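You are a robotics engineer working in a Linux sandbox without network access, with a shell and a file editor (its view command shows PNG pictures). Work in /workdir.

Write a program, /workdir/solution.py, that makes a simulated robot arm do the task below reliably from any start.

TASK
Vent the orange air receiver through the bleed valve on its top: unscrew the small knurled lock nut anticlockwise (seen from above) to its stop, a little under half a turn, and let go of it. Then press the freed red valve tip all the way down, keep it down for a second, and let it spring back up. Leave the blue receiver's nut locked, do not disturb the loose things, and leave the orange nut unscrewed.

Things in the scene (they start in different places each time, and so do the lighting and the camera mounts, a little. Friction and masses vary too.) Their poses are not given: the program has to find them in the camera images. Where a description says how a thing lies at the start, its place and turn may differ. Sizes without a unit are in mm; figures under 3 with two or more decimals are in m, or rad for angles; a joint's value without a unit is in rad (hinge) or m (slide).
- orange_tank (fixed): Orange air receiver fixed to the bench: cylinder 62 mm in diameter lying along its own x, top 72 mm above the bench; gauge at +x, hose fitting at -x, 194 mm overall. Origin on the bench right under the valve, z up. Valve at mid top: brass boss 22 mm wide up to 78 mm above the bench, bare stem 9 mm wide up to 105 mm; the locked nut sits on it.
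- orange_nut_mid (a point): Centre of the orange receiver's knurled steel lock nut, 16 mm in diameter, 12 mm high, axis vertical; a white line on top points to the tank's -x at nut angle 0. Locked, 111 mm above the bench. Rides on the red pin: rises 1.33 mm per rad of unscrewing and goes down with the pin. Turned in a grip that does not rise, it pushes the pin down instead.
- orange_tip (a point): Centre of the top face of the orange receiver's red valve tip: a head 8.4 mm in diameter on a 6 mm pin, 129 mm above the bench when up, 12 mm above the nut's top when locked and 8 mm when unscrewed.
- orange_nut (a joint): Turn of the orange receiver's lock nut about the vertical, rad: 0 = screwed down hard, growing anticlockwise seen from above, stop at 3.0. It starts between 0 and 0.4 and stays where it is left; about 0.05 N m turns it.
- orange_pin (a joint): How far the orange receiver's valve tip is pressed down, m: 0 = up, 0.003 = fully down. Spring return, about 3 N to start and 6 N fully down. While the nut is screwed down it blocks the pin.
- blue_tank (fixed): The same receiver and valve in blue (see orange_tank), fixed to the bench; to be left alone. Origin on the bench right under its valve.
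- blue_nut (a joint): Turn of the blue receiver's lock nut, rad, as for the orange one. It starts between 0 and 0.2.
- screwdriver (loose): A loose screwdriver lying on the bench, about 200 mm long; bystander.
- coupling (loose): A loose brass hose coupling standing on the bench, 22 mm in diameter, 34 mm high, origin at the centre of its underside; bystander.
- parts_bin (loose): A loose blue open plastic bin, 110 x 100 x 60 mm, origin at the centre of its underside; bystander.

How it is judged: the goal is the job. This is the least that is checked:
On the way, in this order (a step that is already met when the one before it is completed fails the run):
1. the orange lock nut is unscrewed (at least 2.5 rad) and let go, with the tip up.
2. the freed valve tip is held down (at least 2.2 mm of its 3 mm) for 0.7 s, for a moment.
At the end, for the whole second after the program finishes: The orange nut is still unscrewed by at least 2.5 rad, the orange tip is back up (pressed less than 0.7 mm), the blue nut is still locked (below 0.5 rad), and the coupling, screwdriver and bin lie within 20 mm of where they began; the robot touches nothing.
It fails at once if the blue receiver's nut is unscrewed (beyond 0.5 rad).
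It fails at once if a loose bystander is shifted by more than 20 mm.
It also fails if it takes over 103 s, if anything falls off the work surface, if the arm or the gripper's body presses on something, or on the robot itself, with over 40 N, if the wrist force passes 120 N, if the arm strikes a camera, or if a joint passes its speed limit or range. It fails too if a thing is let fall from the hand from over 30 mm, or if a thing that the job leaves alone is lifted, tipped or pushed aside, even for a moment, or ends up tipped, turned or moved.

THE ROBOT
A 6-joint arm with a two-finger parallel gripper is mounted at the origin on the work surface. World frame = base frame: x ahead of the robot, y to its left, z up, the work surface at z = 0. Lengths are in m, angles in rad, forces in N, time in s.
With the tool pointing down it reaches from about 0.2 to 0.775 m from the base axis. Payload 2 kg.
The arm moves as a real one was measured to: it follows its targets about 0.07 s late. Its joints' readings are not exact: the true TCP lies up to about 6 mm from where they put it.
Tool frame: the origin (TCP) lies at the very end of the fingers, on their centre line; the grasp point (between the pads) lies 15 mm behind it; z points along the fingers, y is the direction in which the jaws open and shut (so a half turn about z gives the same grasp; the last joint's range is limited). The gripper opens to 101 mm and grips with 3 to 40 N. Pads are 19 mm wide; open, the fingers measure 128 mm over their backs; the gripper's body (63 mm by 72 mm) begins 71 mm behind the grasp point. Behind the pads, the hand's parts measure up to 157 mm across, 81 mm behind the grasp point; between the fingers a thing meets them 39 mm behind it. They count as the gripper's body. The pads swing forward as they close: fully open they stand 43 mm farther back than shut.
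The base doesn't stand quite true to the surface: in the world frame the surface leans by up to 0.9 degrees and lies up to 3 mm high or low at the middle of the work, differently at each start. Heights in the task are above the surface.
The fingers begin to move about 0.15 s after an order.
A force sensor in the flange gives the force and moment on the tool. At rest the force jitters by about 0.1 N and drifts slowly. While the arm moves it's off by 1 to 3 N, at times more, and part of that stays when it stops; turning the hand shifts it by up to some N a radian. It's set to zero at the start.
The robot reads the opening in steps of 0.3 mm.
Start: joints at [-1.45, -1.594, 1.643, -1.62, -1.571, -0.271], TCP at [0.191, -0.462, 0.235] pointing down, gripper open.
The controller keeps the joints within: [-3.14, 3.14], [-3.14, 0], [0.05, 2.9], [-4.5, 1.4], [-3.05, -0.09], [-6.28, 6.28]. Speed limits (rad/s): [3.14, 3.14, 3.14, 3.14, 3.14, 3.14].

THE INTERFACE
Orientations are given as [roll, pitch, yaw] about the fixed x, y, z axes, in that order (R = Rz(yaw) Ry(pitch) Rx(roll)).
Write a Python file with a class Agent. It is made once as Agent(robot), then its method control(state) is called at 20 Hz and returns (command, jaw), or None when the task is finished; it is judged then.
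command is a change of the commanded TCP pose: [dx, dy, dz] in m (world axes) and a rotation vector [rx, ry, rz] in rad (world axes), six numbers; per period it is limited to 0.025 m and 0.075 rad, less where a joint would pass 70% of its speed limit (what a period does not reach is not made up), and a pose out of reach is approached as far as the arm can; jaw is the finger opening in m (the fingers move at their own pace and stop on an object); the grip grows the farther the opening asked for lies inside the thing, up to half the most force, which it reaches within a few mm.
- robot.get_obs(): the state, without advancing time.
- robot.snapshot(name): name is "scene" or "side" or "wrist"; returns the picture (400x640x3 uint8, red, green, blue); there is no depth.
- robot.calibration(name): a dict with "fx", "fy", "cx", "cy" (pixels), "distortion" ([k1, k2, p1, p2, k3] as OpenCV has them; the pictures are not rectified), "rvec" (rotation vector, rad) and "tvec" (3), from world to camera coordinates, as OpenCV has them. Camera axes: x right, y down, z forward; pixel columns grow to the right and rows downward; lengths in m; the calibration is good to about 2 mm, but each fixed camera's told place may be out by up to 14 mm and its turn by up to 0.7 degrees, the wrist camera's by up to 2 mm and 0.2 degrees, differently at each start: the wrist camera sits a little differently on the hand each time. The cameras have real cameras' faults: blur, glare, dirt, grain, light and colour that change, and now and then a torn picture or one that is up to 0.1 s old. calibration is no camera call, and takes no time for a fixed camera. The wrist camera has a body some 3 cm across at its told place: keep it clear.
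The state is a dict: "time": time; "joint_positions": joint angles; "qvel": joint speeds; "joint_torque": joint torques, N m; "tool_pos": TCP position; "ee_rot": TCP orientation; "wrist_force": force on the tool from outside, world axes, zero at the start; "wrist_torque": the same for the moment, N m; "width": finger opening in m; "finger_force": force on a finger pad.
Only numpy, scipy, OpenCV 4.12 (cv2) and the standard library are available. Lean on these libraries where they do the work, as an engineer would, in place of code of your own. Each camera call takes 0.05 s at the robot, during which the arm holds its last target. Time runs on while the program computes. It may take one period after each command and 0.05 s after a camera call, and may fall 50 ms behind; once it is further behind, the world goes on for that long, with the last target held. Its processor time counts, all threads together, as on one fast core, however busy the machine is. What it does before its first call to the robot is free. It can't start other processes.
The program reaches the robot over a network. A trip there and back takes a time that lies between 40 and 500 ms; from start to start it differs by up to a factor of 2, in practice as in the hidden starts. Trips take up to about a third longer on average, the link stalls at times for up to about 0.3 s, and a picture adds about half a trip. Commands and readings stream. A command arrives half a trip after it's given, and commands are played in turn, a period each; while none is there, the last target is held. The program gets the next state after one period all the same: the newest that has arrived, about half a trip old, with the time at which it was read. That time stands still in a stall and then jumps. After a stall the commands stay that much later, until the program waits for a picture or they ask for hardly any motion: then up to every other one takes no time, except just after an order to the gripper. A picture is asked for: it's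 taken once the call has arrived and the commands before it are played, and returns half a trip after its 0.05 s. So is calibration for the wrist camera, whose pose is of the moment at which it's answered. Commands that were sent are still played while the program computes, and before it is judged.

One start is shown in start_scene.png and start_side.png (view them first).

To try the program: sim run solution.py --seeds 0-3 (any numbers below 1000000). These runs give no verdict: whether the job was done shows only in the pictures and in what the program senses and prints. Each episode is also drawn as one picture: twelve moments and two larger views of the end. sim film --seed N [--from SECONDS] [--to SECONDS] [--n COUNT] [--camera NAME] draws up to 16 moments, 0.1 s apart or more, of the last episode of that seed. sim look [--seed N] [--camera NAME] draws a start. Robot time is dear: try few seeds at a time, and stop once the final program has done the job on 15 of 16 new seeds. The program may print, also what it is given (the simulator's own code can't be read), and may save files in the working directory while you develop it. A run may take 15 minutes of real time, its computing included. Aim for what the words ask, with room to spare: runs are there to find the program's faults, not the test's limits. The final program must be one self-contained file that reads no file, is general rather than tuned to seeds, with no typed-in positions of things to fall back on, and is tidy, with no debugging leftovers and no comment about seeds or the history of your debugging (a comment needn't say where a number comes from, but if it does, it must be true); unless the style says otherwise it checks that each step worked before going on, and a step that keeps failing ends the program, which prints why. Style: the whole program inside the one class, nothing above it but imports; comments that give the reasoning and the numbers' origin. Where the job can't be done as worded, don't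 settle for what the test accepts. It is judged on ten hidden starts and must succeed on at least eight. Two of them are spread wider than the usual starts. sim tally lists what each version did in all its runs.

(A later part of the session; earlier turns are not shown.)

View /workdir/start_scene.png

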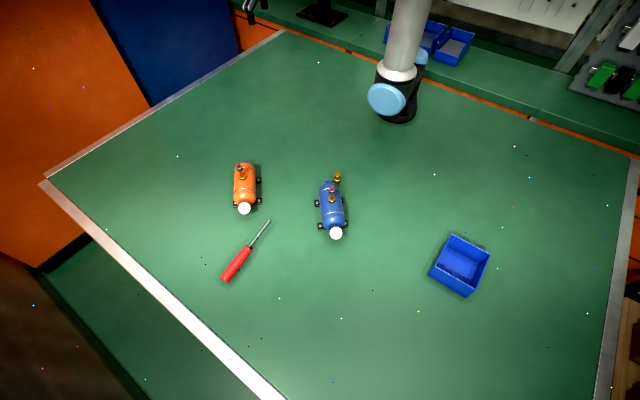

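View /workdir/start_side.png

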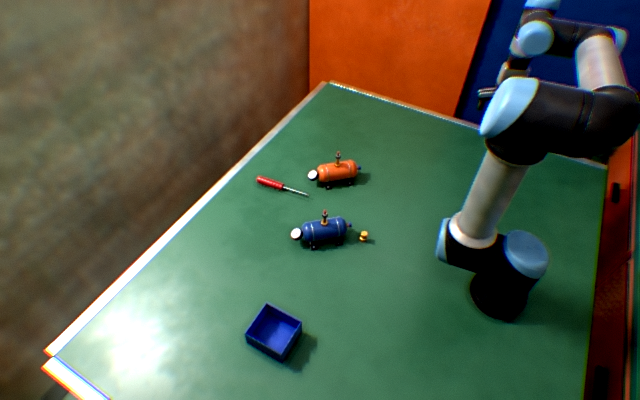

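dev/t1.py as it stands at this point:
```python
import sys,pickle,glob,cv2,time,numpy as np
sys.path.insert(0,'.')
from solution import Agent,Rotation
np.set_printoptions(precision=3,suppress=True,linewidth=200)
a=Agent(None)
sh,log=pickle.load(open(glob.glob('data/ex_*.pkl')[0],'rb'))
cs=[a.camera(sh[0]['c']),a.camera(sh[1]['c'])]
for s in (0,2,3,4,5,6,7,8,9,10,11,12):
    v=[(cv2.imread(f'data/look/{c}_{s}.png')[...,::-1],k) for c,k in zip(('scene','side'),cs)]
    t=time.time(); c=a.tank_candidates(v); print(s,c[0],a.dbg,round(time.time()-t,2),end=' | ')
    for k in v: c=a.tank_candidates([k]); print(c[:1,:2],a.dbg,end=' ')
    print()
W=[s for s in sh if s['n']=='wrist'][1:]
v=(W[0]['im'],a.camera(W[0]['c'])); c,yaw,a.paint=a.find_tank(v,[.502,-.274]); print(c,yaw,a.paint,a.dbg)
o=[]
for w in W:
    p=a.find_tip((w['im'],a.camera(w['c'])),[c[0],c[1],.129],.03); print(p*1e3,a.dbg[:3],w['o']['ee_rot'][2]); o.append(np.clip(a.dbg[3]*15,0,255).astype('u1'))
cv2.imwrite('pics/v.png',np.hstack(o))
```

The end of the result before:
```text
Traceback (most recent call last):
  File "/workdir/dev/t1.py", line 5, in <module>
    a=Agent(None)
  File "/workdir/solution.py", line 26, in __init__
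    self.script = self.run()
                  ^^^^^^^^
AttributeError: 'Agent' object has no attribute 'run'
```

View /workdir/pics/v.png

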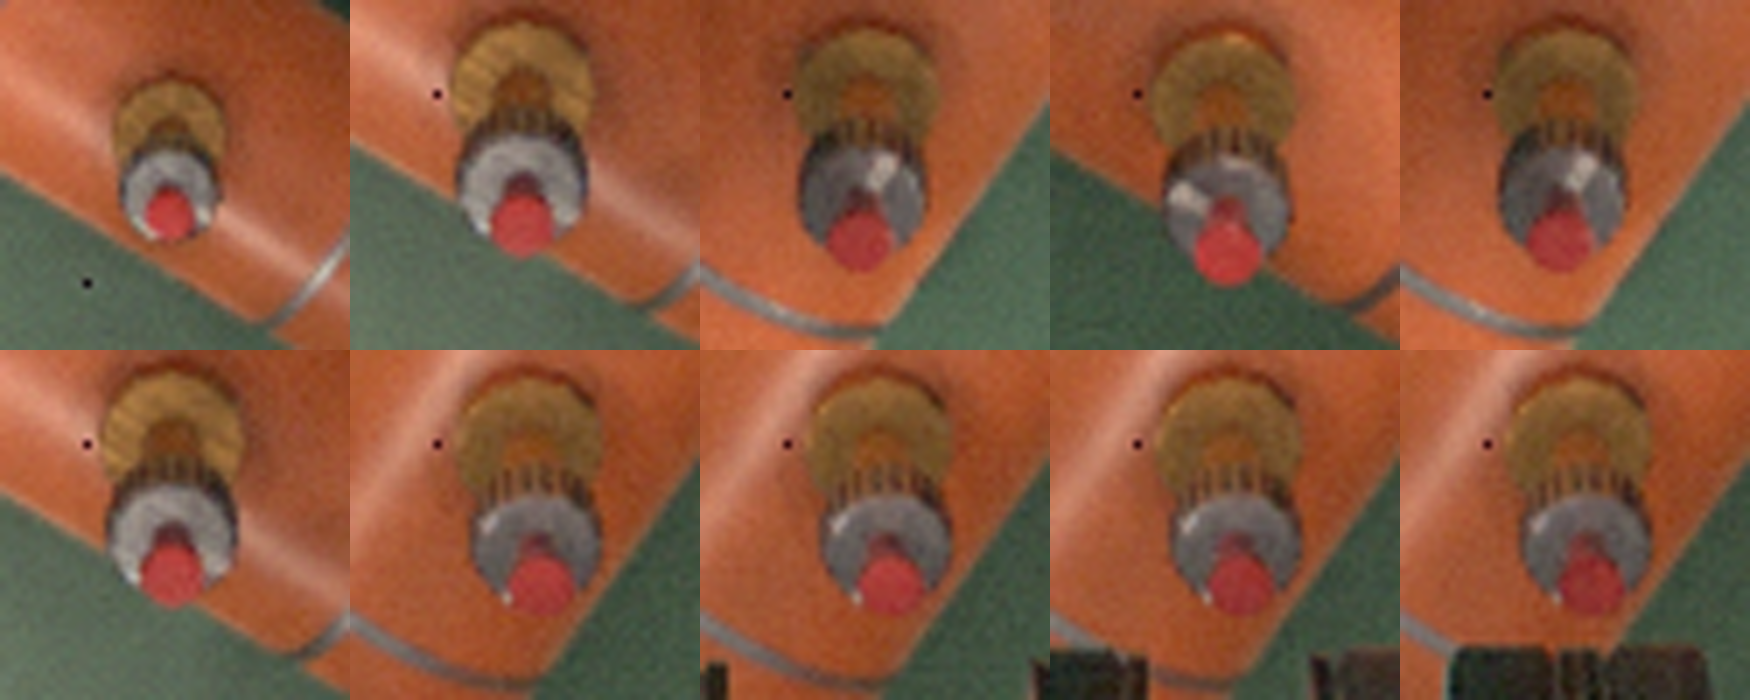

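```bash
cd /workdir; sed -i 's/a=Agent(None)/a=Agent.__new__(Agent)/' dev/t1.py; python3 dev/t1.py
```

View /workdir/pics/v.png

```text
0 [0.604 0.186 0.045] [1.641 0.353 0.351 0.325 0.324 0.264] 0.24 | [[0.61 0.18]] [0.803 0.353 0.351 0.325 0.324] [[0.586 0.198]] [0.862 0.264] 
2 [0.43  0.264 0.045] [1.544 0.452 0.44  0.32  0.211] 0.14 | [[0.43 0.27]] [0.842 0.452 0.44 ] [[0.4   0.264]] [0.727 0.32  0.211] 
3 [ 0.526 -0.246  0.045] [1.864 0.483 0.483 0.244] 0.15 | [[ 0.514 -0.252]] [0.897 0.483 0.483] [[ 0.532 -0.246]] [0.97] 
4 [0.712 0.15  0.045] [1.648 0.97  0.268 0.235] 0.14 | [[ 0.022 -0.678]] [0.967 0.851] [[0.7   0.174]] [0.871 0.253] 
5 [ 0.562 -0.072  0.045] [1.727 0.226 0.223] 0.17 | [[ 0.544 -0.066]] [0.899 0.223] [[ 0.568 -0.072]] [0.845 0.226] 
6 [0.538 0.192 0.045] [1.499] 0.14 | [[0.538 0.18 ]] [0.783] [[0.532 0.21 ]] [0.861] 
7 [ 0.568 -0.078  0.045] [1.337 0.524 0.481 0.48  0.452 0.299 0.249] 0.15 | [[ 0.586 -0.072]] [0.904 0.524 0.481 0.48  0.452] [[ 0.562 -0.09 ]] [0.5   0.299 0.249] 
8 [0.49  0.276 0.045] [1.519 0.885 0.834 0.312 0.212] 0.17 | [[-0.398 -0.438]] [0.885 0.834 0.687 0.212] [[0.472 0.276]] [0.895 0.566 0.312] 
9 [ 0.556 -0.006  0.045] [1.789 0.889 0.657 0.601 0.341 0.331 0.276] 0.14 | [[-0.398 -0.582]] [0.889 0.858 0.657 0.601 0.341 0.331 0.276] [[ 0.55  -0.012]] [0.937] 
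10 [0.496 0.096 0.045] [1.721 0.216 0.215] 0.14 | [[-0.182 -0.738]] [0.994 0.854 0.216 0.215] [[0.502 0.102]] [0.896] 
11 [0.598 0.156 0.045] [1.69  0.965 0.856 0.341 0.257] 0.14 | [[-0.068 -0.66 ]] [0.965 0.864 0.856] [[0.592 0.156]] [0.847 0.341] 
12 [ 0.544 -0.246  0.045] [1.367 0.455 0.447] 0.13 | [[ 0.55 -0.21]] [0.91  0.455 0.447] [[ 0.55  -0.288]] [0.854] 
[ 0.502 -0.274  0.045] -2.641802650401965 [77.583 42.578 25.7  ] (np.float64(0.06103822496066706), np.float64(0.13663767093722384))
[ 504.749 -274.197  129.   ] (10.759300231933594, np.float32(11.944781), np.float32(1.1854806)) -0.49964399995038566
[ 505.549 -274.597  129.   ] (9.898447036743164, np.float32(10.837805), np.float32(0.93935794)) -0.4996559999503907
[ 503.949 -276.197  129.   ] (8.719545364379883, np.float32(10.272421), np.float32(1.5528753)) -2.0704560001991243
[ 501.949 -274.597  129.   ] (10.647658348083496, np.float32(12.16151), np.float32(1.5138521)) 2.6419533071661023
[ 503.949 -276.197  129.   ] (8.949121475219727, np.float32(10.499044), np.float32(1.5499227)) -2.0704199999647344
[ 505.549 -274.597  129.   ] (9.69235610961914, np.float32(10.598447), np.float32(0.906091)) -0.4996559999919632
[ 503.549 -272.997  129.   ] (8.75225830078125, np.float32(10.448544), np.float32(1.6962855)) 1.071156000297094
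[ 503.549 -272.997  129.   ] (8.952394485473633, np.float32(10.653419), np.float32(1.701024)) 1.0711559999720257
[ 503.549 -272.997  129.   ] (8.336830139160156, np.float32(9.923339), np.float32(1.5865089)) 1.0711559999720257
[ 503.549 -272.997  129.   ] (7.800889492034912, np.float32(9.514655), np.float32(1.7137656)) 1.0711560000225473
```

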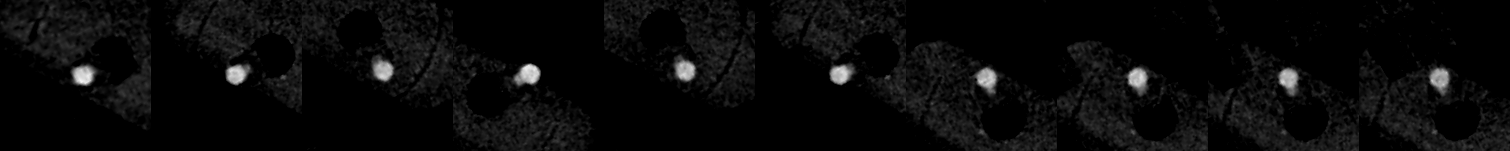

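```bash
cd /workdir; cat > dev/logger.py <<'EOF'

import pickle
_Base = Agent
class _Rec:
    def __init__(s, r, a): s.r=r; s.a=a; s.shots=[]
    def snapshot(s,n):
        im=s.r.snapshot(n); s.shots.append(dict(n=n,im=im,o=s.a.state,i=len(s.a.log))); return im
    def calibration(s,n):
        c=s.r.calibration(n); s.shots.append(dict(n='cal_'+n,c=c,o=s.a.state)); return c
    def get_obs(s): return s.r.get_obs()
class Agent(_Base):
    def __init__(s, robot):
        s.log=[]; s.rec=_Rec(robot,s); super().__init__(s.rec)
    def control(s, st):
        try: out=super().control(st)
        except Exception:
            s.dump(); raise
        s.log.append(dict(st,pos=np.array(s.pos),yaw=s.yaw,jaw=s.jaw,myaw=s.yaw_of(st)))
        if out is None: s.dump()
        return out
    def dump(s):
        key=int(abs(s.rec.shots[0]['im'].astype('i8').sum())%100000)
        print('log',key)
        pickle.dump((s.rec.shots,s.log),open('/workdir/data/r_%d.pkl'%key,'wb'))
EOF
cat > dev/exp2_body.py <<'EOF'

    def mean(self, t=0.4):
        yield from self.wait(t)
        return np.mean([np.r_[s["wrist_force"], s["wrist_torque"]] for s in self.trace[-int(t*20):]], 0)

    def run(self):
        np.set_printoptions(precision=2,suppress=True)
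        self.pos=np.array(self.state["tool_pos"]); self.yaw=self.yaw_of(self.state)
        views=[(self.robot.snapshot(n), self.camera(self.robot.calibration(n))) for n in ("scene","side")]
        cam=self.camera(self.robot.calibration("wrist"))
        hand=Rotation.from_euler("xyz", self.state["ee_rot"])
        self.mount=dict(cam,R=cam["R"]*hand,t=cam["t"]+cam["R"].apply(self.pos))
        c=self.tank_candidates(views)[0]
        yield from self.move([c[0],c[1],self.TRAVEL_Z], np.arctan2(c[1],c[0]),speed=0.25)
        v=self.wrist_view(); c,ax,self.paint=self.find_tank(v,c); print(c,ax,self.dbg)
        tip=self.find_tip(v,[c[0],c[1],self.TIP_Z],0.03); print(tip*1e3,self.dbg[:3])
        ax=self.yaw+self.wrap(2*(ax-self.yaw))/2
        A=[];b=[]
        for y in (ax,ax-np.pi/2,ax-np.pi):
            yield from self.move(tip+[0,0,self.LOOK_ABOVE],y)
            p=self.find_tip(self.wrist_view(),tip,0.015); print(p*1e3,self.dbg[:3])
            A+=[[1,0,np.cos(y),-np.sin(y)],[0,1,np.sin(y),np.cos(y)]]; b+=list(p[:2])
        x,res=np.linalg.lstsq(A,b)[:2]; print(x*1e3,np.sqrt(res)*1e3,self.state['time'])
        tip=np.array([x[0],x[1],self.TIP_Z-x[2]/0.456]); print('tip',tip*1e3)
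        g=np.array([x[0],x[1],(tip[2]+self.TIP_Z)/2-0.031])
        yield from self.move(g,speed=0.05)
        self.wrist_view()
        f0=yield from self.mean(); print('f0',f0)
        self.jaw=0.008; yield from self.wait(1.6)
        f=yield from self.mean(); print('grip',f-f0,self.state['width'],self.state['finger_force'],self.yaw)
        ex=np.array([np.cos(self.yaw),np.sin(self.yaw),0]); ey=np.array([-ex[1],ex[0],0])
        for d in (ey*.0005,-ey*.0005,ex*.0003,-ex*.0003,0*ex):
            yield from self.glide(g+d); yield from self.wait(0.8)
            f=(yield from self.mean())-f0; print(d*1e3,(self.state['tool_pos']-g)*1e3,'Fx,Fy,Fz',np.array([f[:3]@ex,f[:3]@ey,f[2]]),f[3:])
        print('turn',self.state['time'])
        for i in range(165): yield self.step(self.pos+[0,0,self.PITCH*0.02*(i<145)],self.yaw+0.02)
        yield from self.wait(1.0); self.wrist_view()
        self.jaw=0.04; yield from self.wait(1.3)
        yield from self.move(tip+[0,0,self.LOOK_ABOVE],speed=0.06); self.wrist_view()
        self.jaw=0.0; yield from self.wait(1.3)
        yield from self.move(tip+[0,0,0.008],speed=0.04)
        f0=yield from self.mean(); print('press',self.state['time'])
        while self.state['wrist_force'][2]-f0[2]<9 and self.pos[2]>tip[2]-0.012:
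            yield self.step(self.pos-[0,0,0.00007],self.yaw)
        yield from self.wait(1.5); self.wrist_view()
        yield from self.move(self.pos+[0,0,0.006],speed=0.003)
        yield from self.move(tip+[0,0,self.LOOK_ABOVE],speed=0.05); self.wrist_view()
EOF
cat solution.py dev/exp2_body.py dev/logger.py > dev/exp2.py; sim run dev/exp2.py --seeds 2
```

```text
seed 2: ran (54.23 s, 0.06 s of it while the program computed)
  peaks (forces smoothed over 0.04 s; joint_speed as a share of its limit): {'wrist_N': 14.9, 'joint_speed': 0.43}
  printed:
    [0.42 0.24 0.05] 3.0074685752926573 (np.float64(0.050953012968757316), np.float64(0.1377752739138572))
    [422.07 237.63 129.  ] (8.688150405883789, np.float32(10.587336), np.float32(1.8991855))
    [421.67 237.23 129.  ] (9.725374221801758, np.float32(10.575217), np.float32(0.8498435))
    [419.27 237.23 129.  ] (6.847877025604248, np.float32(7.294363), np.float32(0.44648582))
    [419.67 239.23 129.  ] (8.104594230651855, np.float32(8.598374), np.float32(0.49378005))
    [420.57 238.23   1.14  -0.96] [0.28] 10.85
    tip [420.57 238.23 126.5 ]
    f0 [-4.17 -1.1   0.58  0.   -0.02  0.06]
    grip [-0.59  1.25  2.62  0.32  0.27 -0.  ] 0.014674 21.011416912078857 -3.275716731886929
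    [-0.07 -0.5   0.  ] [ 0.05 -0.04  0.22] Fx,Fy,Fz [ 0.24 -4.01  2.36] [ 1.15 -0.01 -0.  ]
    [ 0.07  0.5  -0.  ] [0.07 0.31 0.1 ] Fx,Fy,Fz [1.08 1.69 2.91] [-0.62  0.46 -0.  ]
    [-0.3   0.04  0.  ] [0.   0.12 0.25] Fx,Fy,Fz [-1.49 -1.36  1.55] [ 0.18 -0.41 -0.01]
    [ 0.3  -0.04 -0.  ] [0.16 0.11 0.09] Fx,Fy,Fz [ 2.13 -1.31  2.51] [ 0.23  0.77 -0.  ]
    [-0.  0.  0.] [0.05 0.17 0.18] Fx,Fy,Fz [ 0.79 -1.42  2.21] [ 0.3   0.27 -0.  ]
    turn 23.7083
    press 38.675
    log 11225
seed 2 drawn, picture: /workdir/pics/film_2_2.png
1 run
```

```bash
cd /workdir; python3 -c "import matplotlib; print(matplotlib.__version__)"; cat > dev/p2.py <<'EOF'
import pickle,sys,numpy as np
np.set_printoptions(precision=2,suppress=True,linewidth=200)
sh,log=pickle.load(open(sys.argv[1],'rb'))
t0,t1,k=float(sys.argv[2]),float(sys.argv[3]),int(sys.argv[4])
L=[l for l in log if t0<=l['time']<=t1]
for i in range(0,len(L),k):
    l=L[i]; F=np.mean([m['wrist_force'] for m in L[i:i+k]],0); T=np.mean([m['wrist_torque'] for m in L[i:i+k]],0)
    print('%.2f'%l['time'],'cmd',l['pos']*1e3,'%.2f'%l['yaw'],'meas',l['tool_pos']*1e3,'%.2f'%l['myaw'],'F',F,'T',T*100,'w %.1f ff %.1f'%(l['width']*1e3,l['finger_force']))
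EOF
python3 dev/p2.py data/r_11225.pkl 5 11 5; echo; python3 dev/p2.py data/r_11225.pkl 12 16 3; echo;  python3 dev/p2.py data/r_11225.pkl 23.5 36 5; echo; python3 dev/p2.py data/r_11225.pkl 38 53 5
```

View /workdir/pics/film_2_2.png

```text
5.01 cmd [423.92 251.3  231.21] 0.50 meas [424.   252.   235.01] 0.54 F [-0.8   2.82  0.78] T [-4.18 -0.59  0.98] w 39.9 ff 0.0
5.26 cmd [423.19 245.5  199.89] 0.23 meas [424.07 251.74 233.7 ] 0.52 F [-1.38  3.06  0.83] T [-3.06 -1.27 -0.08] w 39.9 ff 0.0
5.50 cmd [422.29 239.11 165.11] -0.06 meas [423.54 247.23 209.13] 0.31 F [-0.97  2.56  0.4 ] T [-3.94  0.45 -0.03] w 39.9 ff 0.0
5.76 cmd [422.07 237.63 157.  ] -0.13 meas [422.45 240.38 172.1 ] -0.00 F [-0.12  1.77 -0.17] T [-5.74  0.99 -2.12] w 39.9 ff 0.0
6.00 cmd [422.07 237.63 157.  ] -0.13 meas [421.94 237.59 156.95] -0.13 F [-0.08  2.23  0.42] T [-4.69  1.17 -1.1 ] w 39.9 ff 0.0
6.61 cmd [422.07 237.63 157.  ] -0.22 meas [422.08 237.62 157.  ] -0.13 F [0.5  2.14 0.12] T [-3.84  1.26  0.04] w 39.9 ff 0.0
6.85 cmd [422.07 237.63 157.  ] -0.45 meas [422.06 237.63 157.  ] -0.18 F [0.13 1.75 0.6 ] T [-3.29  1.77 -0.45] w 39.9 ff 0.0
7.10 cmd [422.07 237.63 157.  ] -0.75 meas [422.07 237.62 157.01] -0.37 F [0.08 1.18 0.76] T [-3.19  1.59 -1.31] w 39.9 ff 0.0
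7.36 cmd [422.07 237.63 157.  ] -1.09 meas [422.07 237.62 157.  ] -0.67 F [0.26 0.66 0.29] T [-2.91  1.29 -0.64] w 39.9 ff 0.0
7.61 cmd [422.07 237.63 157.  ] -1.39 meas [422.08 237.62 157.01] -1.01 F [-0.06 -0.5   0.17] T [-0.95  1.02  0.52] w 39.9 ff 0.0
7.85 cmd [422.07 237.63 157.  ] -1.62 meas [422.07 237.62 157.01] -1.31 F [-0.64 -0.93  0.71] T [-1.91  1.69  1.2 ] w 39.9 ff 0.0
8.11 cmd [422.07 237.63 157.  ] -1.70 meas [422.07 237.61 157.01] -1.57 F [-0.59 -0.98  0.44] T [-0.3   0.72  1.21] w 39.9 ff 0.0
8.35 cmd [422.07 237.63 157.  ] -1.70 meas [422.07 237.62 157.01] -1.70 F [-0.35 -1.18  0.18] T [-0.11  0.8   1.31] w 39.9 ff 0.0
8.95 cmd [422.07 237.63 157.  ] -1.76 meas [422.08 237.62 157.01] -1.70 F [-0.29 -1.4   0.19] T [0.09 1.3  2.3 ] w 39.9 ff 0.0
9.20 cmd [422.07 237.63 157.  ] -1.96 meas [422.07 237.62 157.01] -1.74 F [-0.69 -1.21  0.21] T [-0.9   0.57  2.89] w 39.9 ff 0.0
9.46 cmd [422.07 237.63 157.  ] -2.26 meas [422.09 237.62 157.02] -1.91 F [-1.01 -1.85  0.35] T [0.47 1.09 3.49] w 39.9 ff 0.0
9.71 cmd [422.07 237.63 157.  ] -2.59 meas [422.07 237.62 157.01] -2.19 F [-1.92 -2.02 -0.03] T [-1.21 -0.55  3.49] w 39.9 ff 0.0
9.95 cmd [422.07 237.63 157.  ] -2.91 meas [422.07 237.62 157.01] -2.50 F [-2.76 -1.48  0.36] T [ 0.07 -1.32  4.56] w 39.9 ff 0.0
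10.21 cmd [422.07 237.63 157.  ] -3.15 meas [422.07 237.61 157.02] -2.83 F [-3.31 -1.43  0.23] T [-0.23 -1.39  5.5 ] w 39.9 ff 0.0
10.45 cmd [422.07 237.63 157.  ] -3.27 meas [422.07 237.62 157.  ] -3.09 F [-3.55 -0.6   0.18] T [-0.74 -1.45  5.38] w 39.9 ff 0.0
10.70 cmd [422.07 237.63 157.  ] -3.28 meas [422.06 237.62 157.02] -3.25 F [-3.28 -0.37  0.28] T [-1.08 -2.76  5.04] w 39.9 ff 0.0

12.01 cmd [420.94 238.08 111.31] -3.28 meas [421.5  237.87 133.05] -3.28 F [-3.58 -0.69  0.24] T [-1.29 -2.52  5.49] w 39.9 ff 0.0
12.15 cmd [420.73 238.16 103.02] -3.28 meas [421.23 237.97 122.87] -3.28 F [-3.49 -0.62  0.04] T [-2.15 -2.02  6.12] w 39.9 ff 0.0
12.30 cmd [420.6  238.21  97.85] -3.28 meas [420.95 238.06 112.56] -3.28 F [-3.41 -0.53  0.59] T [-0.93 -1.35  5.21] w 39.9 ff 0.0
12.45 cmd [420.57 238.23  96.75] -3.28 meas [420.71 238.14 103.99] -3.28 F [-3.52 -0.8   0.14] T [-1.19 -1.62  4.75] w 39.9 ff 0.0
12.60 cmd [420.57 238.23  96.75] -3.28 meas [420.59 238.18  98.39] -3.28 F [-4.12 -1.14  0.14] T [-0.39 -2.56  6.6 ] w 39.9 ff 0.0
13.12 cmd [420.57 238.23  96.75] -3.28 meas [420.57 238.22  96.76] -3.28 F [-4.2  -1.03  0.51] T [-0.15 -2.1   5.72] w 39.9 ff 0.0
13.27 cmd [420.57 238.23  96.75] -3.28 meas [420.57 238.22  96.76] -3.28 F [-4.13 -1.13  0.62] T [ 0.67 -2.98  6.11] w 39.9 ff 0.0
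13.42 cmd [420.57 238.23  96.75] -3.28 meas [420.57 238.22  96.76] -3.28 F [-4.16 -1.16  0.62] T [ 0.13 -2.44  6.48] w 39.9 ff 0.0
13.56 cmd [420.57 238.23  96.75] -3.28 meas [420.57 238.22  96.76] -3.28 F [-4.09 -1.13  0.68] T [-0.44 -2.47  5.62] w 39.9 ff 0.0
13.71 cmd [420.57 238.23  96.75] -3.28 meas [420.57 238.22  96.77] -3.28 F [-4.12 -1.08  0.66] T [-0.31 -2.47  5.48] w 39.9 ff 0.0
13.87 cmd [420.57 238.23  96.75] -3.28 meas [420.58 238.23  96.77] -3.28 F [-4.03 -1.1   0.51] T [ 0.16 -3.28  4.86] w 35.1 ff 0.0
14.02 cmd [420.57 238.23  96.75] -3.28 meas [420.57 238.21  96.77] -3.28 F [-4.59 -0.5   2.54] T [32.72 14.54  5.17] w 15.9 ff 1.3
14.16 cmd [420.57 238.23  96.75] -3.28 meas [420.64 238.38  96.93] -3.28 F [-4.78  0.11  3.19] T [31.88 24.6   5.8 ] w 14.7 ff 21.0
14.31 cmd [420.57 238.23  96.75] -3.28 meas [420.63 238.38  96.93] -3.28 F [-4.68  0.08  3.14] T [32.23 24.29  6.78] w 14.7 ff 21.0
14.46 cmd [420.57 238.23  96.75] -3.28 meas [420.62 238.4   96.93] -3.28 F [-4.71  0.16  3.18] T [31.63 24.66  5.74] w 14.7 ff 21.0
14.61 cmd [420.57 238.23  96.75] -3.28 meas [420.62 238.39  96.92] -3.28 F [-4.61  0.14  3.19] T [31.   24.86  5.47] w 14.7 ff 21.0
14.77 cmd [420.57 238.23  96.75] -3.28 meas [420.62 238.39  96.93] -3.28 F [-4.71  0.03  3.17] T [31.44 24.93  5.63] w 14.7 ff 21.0
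14.92 cmd [420.57 238.23  96.75] -3.28 meas [420.63 238.39  96.92] -3.28 F [-4.81  0.11  3.1 ] T [32.23 24.55  5.87] w 14.7 ff 21.0
15.06 cmd [420.57 238.23  96.75] -3.28 meas [420.62 238.38  96.92] -3.28 F [-4.85  0.17  3.16] T [31.92 24.94  5.71] w 14.7 ff 21.0
15.21 cmd [420.57 238.23  96.75] -3.28 meas [420.62 238.38  96.92] -3.28 F [-4.69  0.14  3.18] T [31.83 24.58  5.76] w 14.7 ff 21.0
15.36 cmd [420.57 238.23  96.75] -3.28 meas [420.62 238.39  96.92] -3.28 F [-4.77  0.13  3.26] T [32.05 24.95  5.89] w 14.7 ff 21.0
15.52 cmd [420.56 238.16  96.75] -3.28 meas [420.62 238.38  96.92] -3.28 F [-4.81  0.26  3.29] T [31.58 23.85  5.72] w 14.7 ff 21.0
15.67 cmd [420.53 237.94  96.75] -3.28 meas [420.63 238.39  96.93] -3.28 F [-4.7   0.26  3.28] T [32.23 24.33  5.42] w 14.7 ff 21.0
15.81 cmd [420.51 237.75  96.75] -3.28 meas [420.63 238.34  96.93] -3.28 F [-4.6   1.04  3.21] T [50.51 15.21  5.86] w 14.7 ff 21.0
15.97 cmd [420.51 237.73  96.75] -3.28 meas [420.64 238.24  96.95] -3.28 F [-4.23  1.64  3.21] T [77.8   7.85  7.  ] w 14.7 ff 21.0

23.52 cmd [420.57 238.23  96.75] -3.28 meas [420.62 238.38  96.92] -3.28 F [-4.78  0.37  2.81] T [31.13 24.34  5.55] w 14.7 ff 21.0
23.77 cmd [420.57 238.23  96.81] -3.24 meas [420.63 238.4   96.93] -3.28 F [-4.82  0.38  2.85] T [31.14 24.98  5.83] w 14.7 ff 21.0
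24.01 cmd [420.57 238.23  96.94] -3.14 meas [420.63 238.39  96.94] -3.27 F [-4.27  0.4   2.85] T [34.1  24.58  0.65] w 14.7 ff 21.0
24.24 cmd [420.57 238.23  97.07] -3.04 meas [420.62 238.39  97.05] -3.18 F [-4.39 -0.1   2.76] T [38.29 24.78  0.36] w 14.7 ff 21.0
24.50 cmd [420.57 238.23  97.2 ] -2.94 meas [420.63 238.41  97.2 ] -3.08 F [-4.18 -0.46  2.73] T [42.17 24.84  0.43] w 14.7 ff 21.0
24.77 cmd [420.57 238.23  97.34] -2.84 meas [420.62 238.42  97.33] -2.97 F [-4.07  0.12  2.71] T [45.73 24.61  0.72] w 14.7 ff 21.0
25.02 cmd [420.57 238.23  97.47] -2.74 meas [420.63 238.44  97.47] -2.87 F [-3.85  0.4   2.13] T [47.83 25.87  0.47] w 14.7 ff 21.0
25.26 cmd [420.57 238.23  97.6 ] -2.64 meas [420.6  238.46  97.58] -2.78 F [-4.17  0.27  1.97] T [51.29 26.64  0.36] w 14.7 ff 21.0
25.52 cmd [420.57 238.23  97.74] -2.54 meas [420.62 238.46  97.73] -2.67 F [-3.73 -0.18  2.96] T [56.12 28.69  0.29] w 14.7 ff 21.0
25.76 cmd [420.57 238.23  97.87] -2.44 meas [420.61 238.47  97.86] -2.58 F [-3.06 -0.03  2.58] T [56.94 30.36  0.32] w 14.7 ff 21.0
26.02 cmd [420.57 238.23  98.  ] -2.34 meas [420.59 238.48  98.  ] -2.47 F [-3.22 -0.23  2.7 ] T [59.1  33.35 -0.21] w 14.7 ff 21.0
26.27 cmd [420.57 238.23  98.14] -2.24 meas [420.59 238.5   98.13] -2.37 F [-3.49  0.01  2.05] T [60.77 35.43  0.75] w 14.7 ff 21.0
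26.52 cmd [420.57 238.23  98.27] -2.14 meas [420.58 238.5   98.26] -2.27 F [-3.18 -0.48  2.37] T [63.14 38.48  0.23] w 14.7 ff 21.0
26.77 cmd [420.57 238.23  98.4 ] -2.04 meas [420.57 238.52  98.39] -2.17 F [-3.21 -0.04  3.09] T [64.39 41.46 -0.47] w 14.7 ff 21.0
27.01 cmd [420.57 238.23  98.53] -1.94 meas [420.56 238.51  98.51] -2.08 F [-2.7   0.43  2.36] T [65.08 43.76 -0.51] w 14.7 ff 21.0
27.27 cmd [420.57 238.23  98.67] -1.84 meas [420.55 238.51  98.65] -1.97 F [-3.08  0.54  2.54] T [65.65 46.76 -0.62] w 14.7 ff 21.0
27.52 cmd [420.57 238.23  98.8 ] -1.74 meas [420.55 238.52  98.78] -1.87 F [-2.6   0.47  2.68] T [65.97 49.45 -1.87] w 14.7 ff 21.0
27.77 cmd [420.57 238.23  98.93] -1.64 meas [420.54 238.52  98.92] -1.77 F [-2.48  0.67  2.48] T [66.37 52.48 -1.98] w 14.7 ff 21.0
28.02 cmd [420.57 238.23  99.07] -1.54 meas [420.52 238.53  99.04] -1.67 F [-2.03  0.79  2.62] T [66.47 54.95 -2.87] w 14.7 ff 21.0
28.26 cmd [420.57 238.23  99.2 ] -1.44 meas [420.51 238.52  99.16] -1.58 F [-2.04  0.68  2.73] T [65.67 57.48 -3.05] w 14.7 ff 21.0
28.51 cmd [420.57 238.23  99.33] -1.34 meas [420.5  238.53  99.29] -1.48 F [-1.37  0.72  2.53] T [65.35 61.44 -2.27] w 14.7 ff 21.0
28.76 cmd [420.57 238.23  99.47] -1.24 meas [420.48 238.53  99.41] -1.38 F [-1.67  1.53  2.64] T [64.09 64.2  -3.73] w 14.7 ff 21.0
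29.02 cmd [420.57 238.23  99.6 ] -1.14 meas [420.48 238.53  99.55] -1.27 F [-1.92  0.83  2.53] T [63.91 65.6  -2.6 ] w 14.7 ff 21.0
29.27 cmd [420.57 238.23  99.73] -1.04 meas [420.47 238.52  99.68] -1.17 F [-2.09  1.4   2.64] T [62.39 68.37 -3.97] w 14.7 ff 21.0
29.52 cmd [420.57 238.23  99.86] -0.94 meas [420.46 238.51  99.81] -1.07 F [-2.24  1.69  2.66] T [60.77 70.8  -4.57] w 14.7 ff 21.0
29.76 cmd [420.57 238.23 100.  ] -0.84 meas [420.45 238.52  99.94] -0.98 F [-2.81  1.51  2.37] T [59.81 73.39 -4.22] w 14.7 ff 21.0
30.02 cmd [420.57 238.23 100.13] -0.74 meas [420.43 238.51 100.07] -0.87 F [-2.28  2.    2.52] T [57.96 76.39 -4.77] w 14.7 ff 21.0
30.27 cmd [420.57 238.23 100.26] -0.64 meas [420.42 238.5  100.19] -0.77 F [-2.34  2.06  2.59] T [55.55 78.93 -5.28] w 14.7 ff 21.0
30.52 cmd [420.57 238.23 100.4 ] -0.54 meas [420.43 238.49 100.33] -0.67 F [-2.64  2.17  2.24] T [53.65 80.4  -4.94] w 14.7 ff 21.0
30.77 cmd [420.57 238.23 100.53] -0.44 meas [420.42 238.49 100.45] -0.57 F [-2.26  2.03  2.57] T [51.44 83.36 -4.51] w 14.7 ff 21.0
31.02 cmd [420.57 238.23 100.61] -0.34 meas [420.4  238.49 100.58] -0.47 F [-1.64  2.09  2.18] T [ 42.82  66.23 -20.27] w 14.7 ff 21.0
31.26 cmd [420.57 238.23 100.61] -0.24 meas [420.6  238.37 100.76] -0.38 F [1.16 2.14 1.01] T [ 18.44 -22.06 -33.68] w 14.7 ff 20.9
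31.52 cmd [420.57 238.23 100.61] -0.14 meas [420.82 238.28 100.78] -0.27 F [1.63 2.46 0.24] T [ 20.86 -52.46 -31.06] w 14.7 ff 20.7
31.77 cmd [420.57 238.23 100.61] -0.04 meas [420.85 238.3  100.79] -0.17 F [ 1.58  3.13 -0.09] T [ 30.33 -59.18 -34.13] w 14.7 ff 20.7
32.02 cmd [420.57 238.23 100.61] 0.02 meas [420.87 238.33 100.8 ] -0.07 F [ 1.46  3.5  -0.3 ] T [ 40.54 -64.03 -32.64] w 14.7 ff 20.7
32.27 cmd [420.57 238.23 100.61] 0.02 meas [420.86 238.36 100.79] 0.02 F [ 1.79  3.77 -0.23] T [ 44.96 -62.86 -30.4 ] w 14.7 ff 20.7
32.48 cmd [420.57 238.23 100.61] 0.02 meas [420.86 238.37 100.79] 0.02 F [ 1.74  3.72 -0.08] T [ 45.04 -63.42 -30.73] w 14.7 ff 20.7
32.76 cmd [420.57 238.23 100.61] 0.02 meas [420.86 238.37 100.8 ] 0.02 F [ 1.56  3.65 -0.16] T [ 44.86 -63.46 -30.44] w 14.7 ff 20.7
33.36 cmd [420.57 238.23 100.61] 0.02 meas [420.86 238.37 100.8 ] 0.02 F [ 1.63  3.67 -0.11] T [ 44.46 -63.31 -30.67] w 14.7 ff 20.7
33.61 cmd [420.57 238.23 100.61] 0.02 meas [420.85 238.37 100.79] 0.02 F [0.48 2.83 0.07] T [ 15.42 -25.16 -12.76] w 14.7 ff 20.7
33.87 cmd [420.57 238.23 100.61] 0.02 meas [420.57 238.22 100.61] 0.02 F [-0.26  2.23  0.06] T [-3.66  1.15 -0.68] w 38.6 ff 0.0
34.11 cmd [420.57 238.23 100.61] 0.02 meas [420.57 238.22 100.62] 0.02 F [-0.19  2.2  -0.13] T [-3.32  1.18 -0.88] w 39.9 ff 0.0
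34.36 cmd [420.57 238.23 100.61] 0.02 meas [420.57 238.23 100.62] 0.02 F [-0.17  2.26 -0.04] T [-3.45  0.85 -0.5 ] w 39.9 ff 0.0
34.61 cmd [420.57 238.23 101.09] 0.02 meas [420.57 238.23 100.61] 0.02 F [-0.26  2.21 -0.15] T [-4.2   0.52 -0.11] w 39.9 ff 0.0
34.87 cmd [420.57 238.23 114.58] 0.02 meas [420.56 238.21 100.62] 0.02 F [-0.55  2.12 -0.79] T [-2.52  0.26 -1.06] w 39.9 ff 0.0
35.11 cmd [420.57 238.23 136.39] 0.02 meas [420.48 238.19 108.36] 0.02 F [-0.06  2.06 -0.92] T [-2.51  1.46 -0.91] w 39.9 ff 0.0
35.36 cmd [420.57 238.23 152.66] 0.02 meas [420.58 238.22 128.81] 0.02 F [-0.79  2.28 -0.68] T [-2.15  0.81 -0.08] w 39.9 ff 0.0
35.62 cmd [420.57 238.23 154.5 ] 0.02 meas [420.65 238.24 148.97] 0.02 F [ 0.35  2.34 -0.45] T [-3.11  1.14 -0.03] w 39.9 ff 0.0

38.03 cmd [420.57 238.23 134.5 ] 0.02 meas [420.58 238.23 142.24] 0.02 F [-0.12  1.88 -0.23] T [-3.6   1.   -0.43] w -0.0 ff 0.0
38.27 cmd [420.57 238.23 134.5 ] 0.02 meas [420.49 238.2  134.46] 0.02 F [-0.46  1.97  0.21] T [-3.49  0.71 -0.89] w -0.0 ff 0.0
38.53 cmd [420.57 238.23 134.5 ] 0.02 meas [420.57 238.21 134.51] 0.02 F [-0.44  1.92  0.28] T [-3.55  0.55 -1.06] w -0.0 ff 0.0
38.78 cmd [420.57 238.23 134.29] 0.02 meas [420.57 238.22 134.51] 0.02 F [-0.36  1.95  0.2 ] T [-4.35  0.52 -0.1 ] w -0.0 ff 0.0
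39.03 cmd [420.57 238.23 133.94] 0.02 meas [420.56 238.22 134.39] 0.02 F [-0.44  2.04  0.13] T [-4.09  0.89 -0.54] w -0.0 ff 0.0
39.27 cmd [420.57 238.23 133.59] 0.02 meas [420.56 238.22 134.05] 0.02 F [-0.53  1.72  0.01] T [-3.68  0.07 -1.53] w -0.0 ff 0.0
39.53 cmd [420.57 238.23 133.24] 0.02 meas [420.58 238.22 133.69] 0.02 F [-0.42  1.63 -0.21] T [-2.61  0.7  -0.48] w -0.0 ff 0.0
39.78 cmd [420.57 238.23 132.89] 0.02 meas [420.56 238.22 133.33] 0.02 F [-0.59  1.79 -0.16] T [-2.35  1.13 -1.24] w -0.0 ff 0.0
40.03 cmd [420.57 238.23 132.54] 0.02 meas [420.57 238.23 132.99] 0.02 F [-0.71  1.59 -0.19] T [-2.82 -0.23 -0.82] w -0.0 ff 0.0
40.28 cmd [420.57 238.23 132.19] 0.02 meas [420.57 238.23 132.65] 0.02 F [-0.51  1.59 -0.15] T [-2.76  0.37 -0.27] w -0.0 ff 0.0
40.53 cmd [420.57 238.23 131.84] 0.02 meas [420.57 238.22 132.3 ] 0.02 F [-0.62  1.74 -0.22] T [-3.03  0.64 -1.09] w -0.0 ff 0.0
40.78 cmd [420.57 238.23 131.49] 0.02 meas [420.56 238.22 131.94] 0.02 F [-0.59  2.02 -0.23] T [-3.09  0.87 -1.73] w -0.0 ff 0.0
41.02 cmd [420.57 238.23 131.14] 0.02 meas [420.57 238.22 131.6 ] 0.02 F [-0.58  2.01 -0.2 ] T [-2.77  0.28 -0.79] w -0.0 ff 0.0
41.27 cmd [420.57 238.23 130.79] 0.02 meas [420.56 238.22 131.26] 0.02 F [-0.4   1.98 -0.2 ] T [-3.06  1.   -1.01] w -0.0 ff 0.0
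41.52 cmd [420.57 238.23 130.44] 0.02 meas [420.57 238.23 130.92] 0.02 F [-0.31  1.92 -0.34] T [-3.1   0.52 -0.79] w -0.0 ff 0.0
41.77 cmd [420.57 238.23 130.09] 0.02 meas [420.57 238.21 130.55] 0.02 F [-0.71  1.9  -0.38] T [-3.15  0.71 -1.5 ] w -0.0 ff 0.0
42.03 cmd [420.57 238.23 129.74] 0.02 meas [420.57 238.22 130.2 ] 0.02 F [-0.72  2.08 -0.18] T [-3.35  0.11 -1.18] w -0.0 ff 0.0
42.27 cmd [420.57 238.23 129.39] 0.02 meas [420.56 238.22 129.86] 0.02 F [-0.58  1.98  0.36] T [-4.16  1.01 -1.47] w -0.0 ff 0.0
42.52 cmd [420.57 238.23 129.04] 0.02 meas [420.56 238.22 129.51] 0.02 F [-0.36  1.88  0.51] T [-3.53  0.98 -1.35] w -0.0 ff 0.0
42.78 cmd [420.57 238.23 128.69] 0.02 meas [420.57 238.21 129.14] 0.02 F [-0.62  1.81  0.48] T [-4.41  0.97 -0.84] w -0.0 ff 0.0
43.03 cmd [420.57 238.23 128.34] 0.02 meas [420.56 238.21 128.79] 0.02 F [-0.7   1.73  0.5 ] T [-3.77  1.23 -1.52] w -0.0 ff 0.0
43.28 cmd [420.57 238.23 127.99] 0.02 meas [420.57 238.22 128.45] 0.02 F [-0.67  1.75  0.31] T [-4.15  0.53 -0.9 ] w -0.0 ff 0.0
43.52 cmd [420.57 238.23 127.64] 0.02 meas [420.57 238.21 128.12] 0.02 F [-0.45  1.93  0.57] T [-4.12  0.93 -1.35] w -0.0 ff 0.0
43.78 cmd [420.57 238.23 127.29] 0.02 meas [420.57 238.21 127.75] 0.02 F [-0.3   2.04  0.7 ] T [-3.66  0.93 -0.92] w -0.0 ff 0.0
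44.02 cmd [420.57 238.23 126.94] 0.02 meas [420.56 238.23 127.41] 0.02 F [-0.17  1.8   0.33] T [-4.29  0.75 -0.63] w -0.0 ff 0.0
44.27 cmd [420.57 238.23 126.59] 0.02 meas [420.58 238.22 127.07] 0.02 F [-0.31  1.99  0.36] T [-3.98  0.96 -0.63] w -0.0 ff 0.0
44.53 cmd [420.57 238.23 126.24] 0.02 meas [420.56 238.22 126.69] 0.02 F [-0.5   1.97  0.43] T [-4.26  0.62 -0.71] w -0.0 ff 0.0
44.77 cmd [420.57 238.23 125.89] 0.02 meas [420.57 238.21 126.36] 0.02 F [-0.77  1.94  1.26] T [-5.36  7.85 -1.32] w -0.0 ff 0.0
45.02 cmd [420.57 238.23 125.54] 0.02 meas [420.6  238.24 126.11] 0.02 F [-1.67  1.86  3.28] T [-13.18  35.68  -1.39] w 0.0 ff 1.3
45.28 cmd [420.57 238.23 125.19] 0.02 meas [420.61 238.24 125.81] 0.02 F [-1.9   1.93  3.54] T [-13.35  39.58  -0.45] w 0.0 ff 1.5
45.53 cmd [420.57 238.23 124.84] 0.02 meas [420.61 238.25 125.48] 0.02 F [-1.78  1.67  3.77] T [-13.82  44.91  -0.41] w 0.0 ff 1.6
45.78 cmd [420.57 238.23 124.49] 0.02 meas [420.61 238.24 125.14] 0.02 F [-1.86  1.73  4.07] T [-14.92  49.14  -0.51] w 0.0 ff 1.8
46.02 cmd [420.57 238.23 124.14] 0.02 meas [420.61 238.25 124.82] 0.02 F [-1.88  1.6   4.33] T [-15.69  53.61  -0.18] w 0.0 ff 1.9
46.28 cmd [420.57 238.23 123.79] 0.02 meas [420.62 238.25 124.47] 0.02 F [-1.87  1.62  4.56] T [-16.63  58.85   0.04] w 0.0 ff 2.1
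46.53 cmd [420.57 238.23 123.44] 0.02 meas [420.63 238.26 124.14] 0.02 F [-1.97  1.71  4.7 ] T [-17.1   62.57  -0.05] w 0.0 ff 2.3
46.78 cmd [420.57 238.23 123.09] 0.02 meas [420.62 238.26 123.81] 0.02 F [-2.13  1.71  5.14] T [-18.26  67.65  -0.16] w 0.0 ff 2.5
47.03 cmd [420.57 238.23 122.74] 0.02 meas [420.64 238.27 123.49] 0.02 F [-2.28  1.56  5.3 ] T [-18.56  71.54  -1.08] w 0.0 ff 2.6
47.28 cmd [420.57 238.23 122.39] 0.02 meas [420.63 238.27 123.15] 0.02 F [-2.88  1.21  7.16] T [-23.85  91.68  -0.09] w 0.0 ff 2.8
47.53 cmd [420.57 238.23 122.11] 0.02 meas [420.69 238.29 122.97] 0.02 F [-4.66  0.62 11.55] T [-39.16 146.65  -0.19] w 0.0 ff 4.8
47.77 cmd [420.57 238.23 122.11] 0.02 meas [420.74 238.31 122.86] 0.02 F [-5.67  0.44 14.  ] T [-49.47 181.4   -0.44] w 0.0 ff 6.9
48.03 cmd [420.57 238.23 122.11] 0.02 meas [420.73 238.31 122.85] 0.02 F [-5.67  0.43 13.97] T [-49.94 181.06  -0.56] w 0.0 ff 6.9
48.28 cmd [420.57 238.23 122.11] 0.02 meas [420.74 238.31 122.86] 0.02 F [-5.66  0.35 13.91] T [-49.73 181.09  -0.96] w 0.0 ff 6.9
48.52 cmd [420.57 238.23 122.11] 0.02 meas [420.74 238.32 122.87] 0.02 F [-5.61  0.45 13.97] T [-50.33 181.77  -0.85] w 0.0 ff 6.9
48.78 cmd [420.57 238.23 122.11] 0.02 meas [420.75 238.31 122.87] 0.02 F [-5.68  0.48 13.96] T [-49.86 181.43   0.19] w 0.0 ff 6.9
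49.02 cmd [420.57 238.23 122.12] 0.02 meas [420.74 238.31 122.87] 0.02 F [-5.57  0.42 13.95] T [-49.99 180.94   0.03] w 0.0 ff 6.9
49.64 cmd [420.57 238.23 122.46] 0.02 meas [420.74 238.31 122.87] 0.02 F [-5.21  0.55 12.84] T [-46.61 169.11  -0.25] w 0.0 ff 6.9
49.89 cmd [420.57 238.23 123.18] 0.02 meas [420.7  238.29 122.96] 0.02 F [-3.02  1.09  7.43] T [-27.04 101.72  -0.73] w 0.0 ff 5.0
50.14 cmd [420.57 238.23 124.14] 0.02 meas [420.6  238.26 123.31] 0.02 F [-2.25  1.5   5.15] T [-19.7   76.07  -0.82] w 0.0 ff 2.7
50.39 cmd [420.57 238.23 125.22] 0.02 meas [420.59 238.26 124.15] 0.02 F [-2.04  1.89  4.39] T [-18.85  64.17  -1.09] w 0.0 ff 2.2
50.64 cmd [420.57 238.23 126.29] 0.02 meas [420.57 238.25 125.15] 0.02 F [-1.33  1.79  2.77] T [-15.84  50.32  -0.31] w 0.0 ff 1.7
50.89 cmd [420.57 238.23 127.22] 0.02 meas [420.56 238.23 126.17] 0.02 F [-0.1   2.59  0.  ] T [-5.08  5.33 -0.59] w 0.0 ff 0.4
51.13 cmd [420.57 238.23 127.87] 0.02 meas [420.58 238.21 126.99] 0.02 F [-0.24  2.9  -0.45] T [-3.75  0.95 -0.79] w -0.0 ff 0.0
51.38 cmd [420.57 238.23 128.11] 0.02 meas [420.58 238.22 127.74] 0.02 F [ 0.08  2.83 -0.35] T [-2.85  1.51 -0.53] w -0.0 ff 0.0
51.62 cmd [420.57 238.23 130.41] 0.02 meas [420.58 238.22 128.11] 0.02 F [ 0.08  2.66 -0.47] T [-3.36  1.53 -0.49] w -0.0 ff 0.0
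51.89 cmd [420.57 238.23 146.57] 0.02 meas [420.48 238.2  128.72] 0.02 F [ 0.34  2.57 -0.44] T [-3.44  0.44 -0.12] w -0.0 ff 0.0
52.14 cmd [420.57 238.23 154.5 ] 0.02 meas [420.55 238.21 142.29] 0.02 F [-0.01  2.44 -0.45] T [-2.59  1.35  0.  ] w -0.0 ff 0.0
52.39 cmd [420.57 238.23 154.5 ] 0.02 meas [420.69 238.25 154.36] 0.02 F [-0.26  2.16 -0.68] T [-2.93  0.83 -0.79] w -0.0 ff 0.0
Traceback (most recent call last):
  File "<string>", line 1, in <module>
    import matplotlib; print(matplotlib.__version__)
    ^^^^^^^^^^^^^^^^^
ModuleNotFoundError: No module named 'matplotlib'
```

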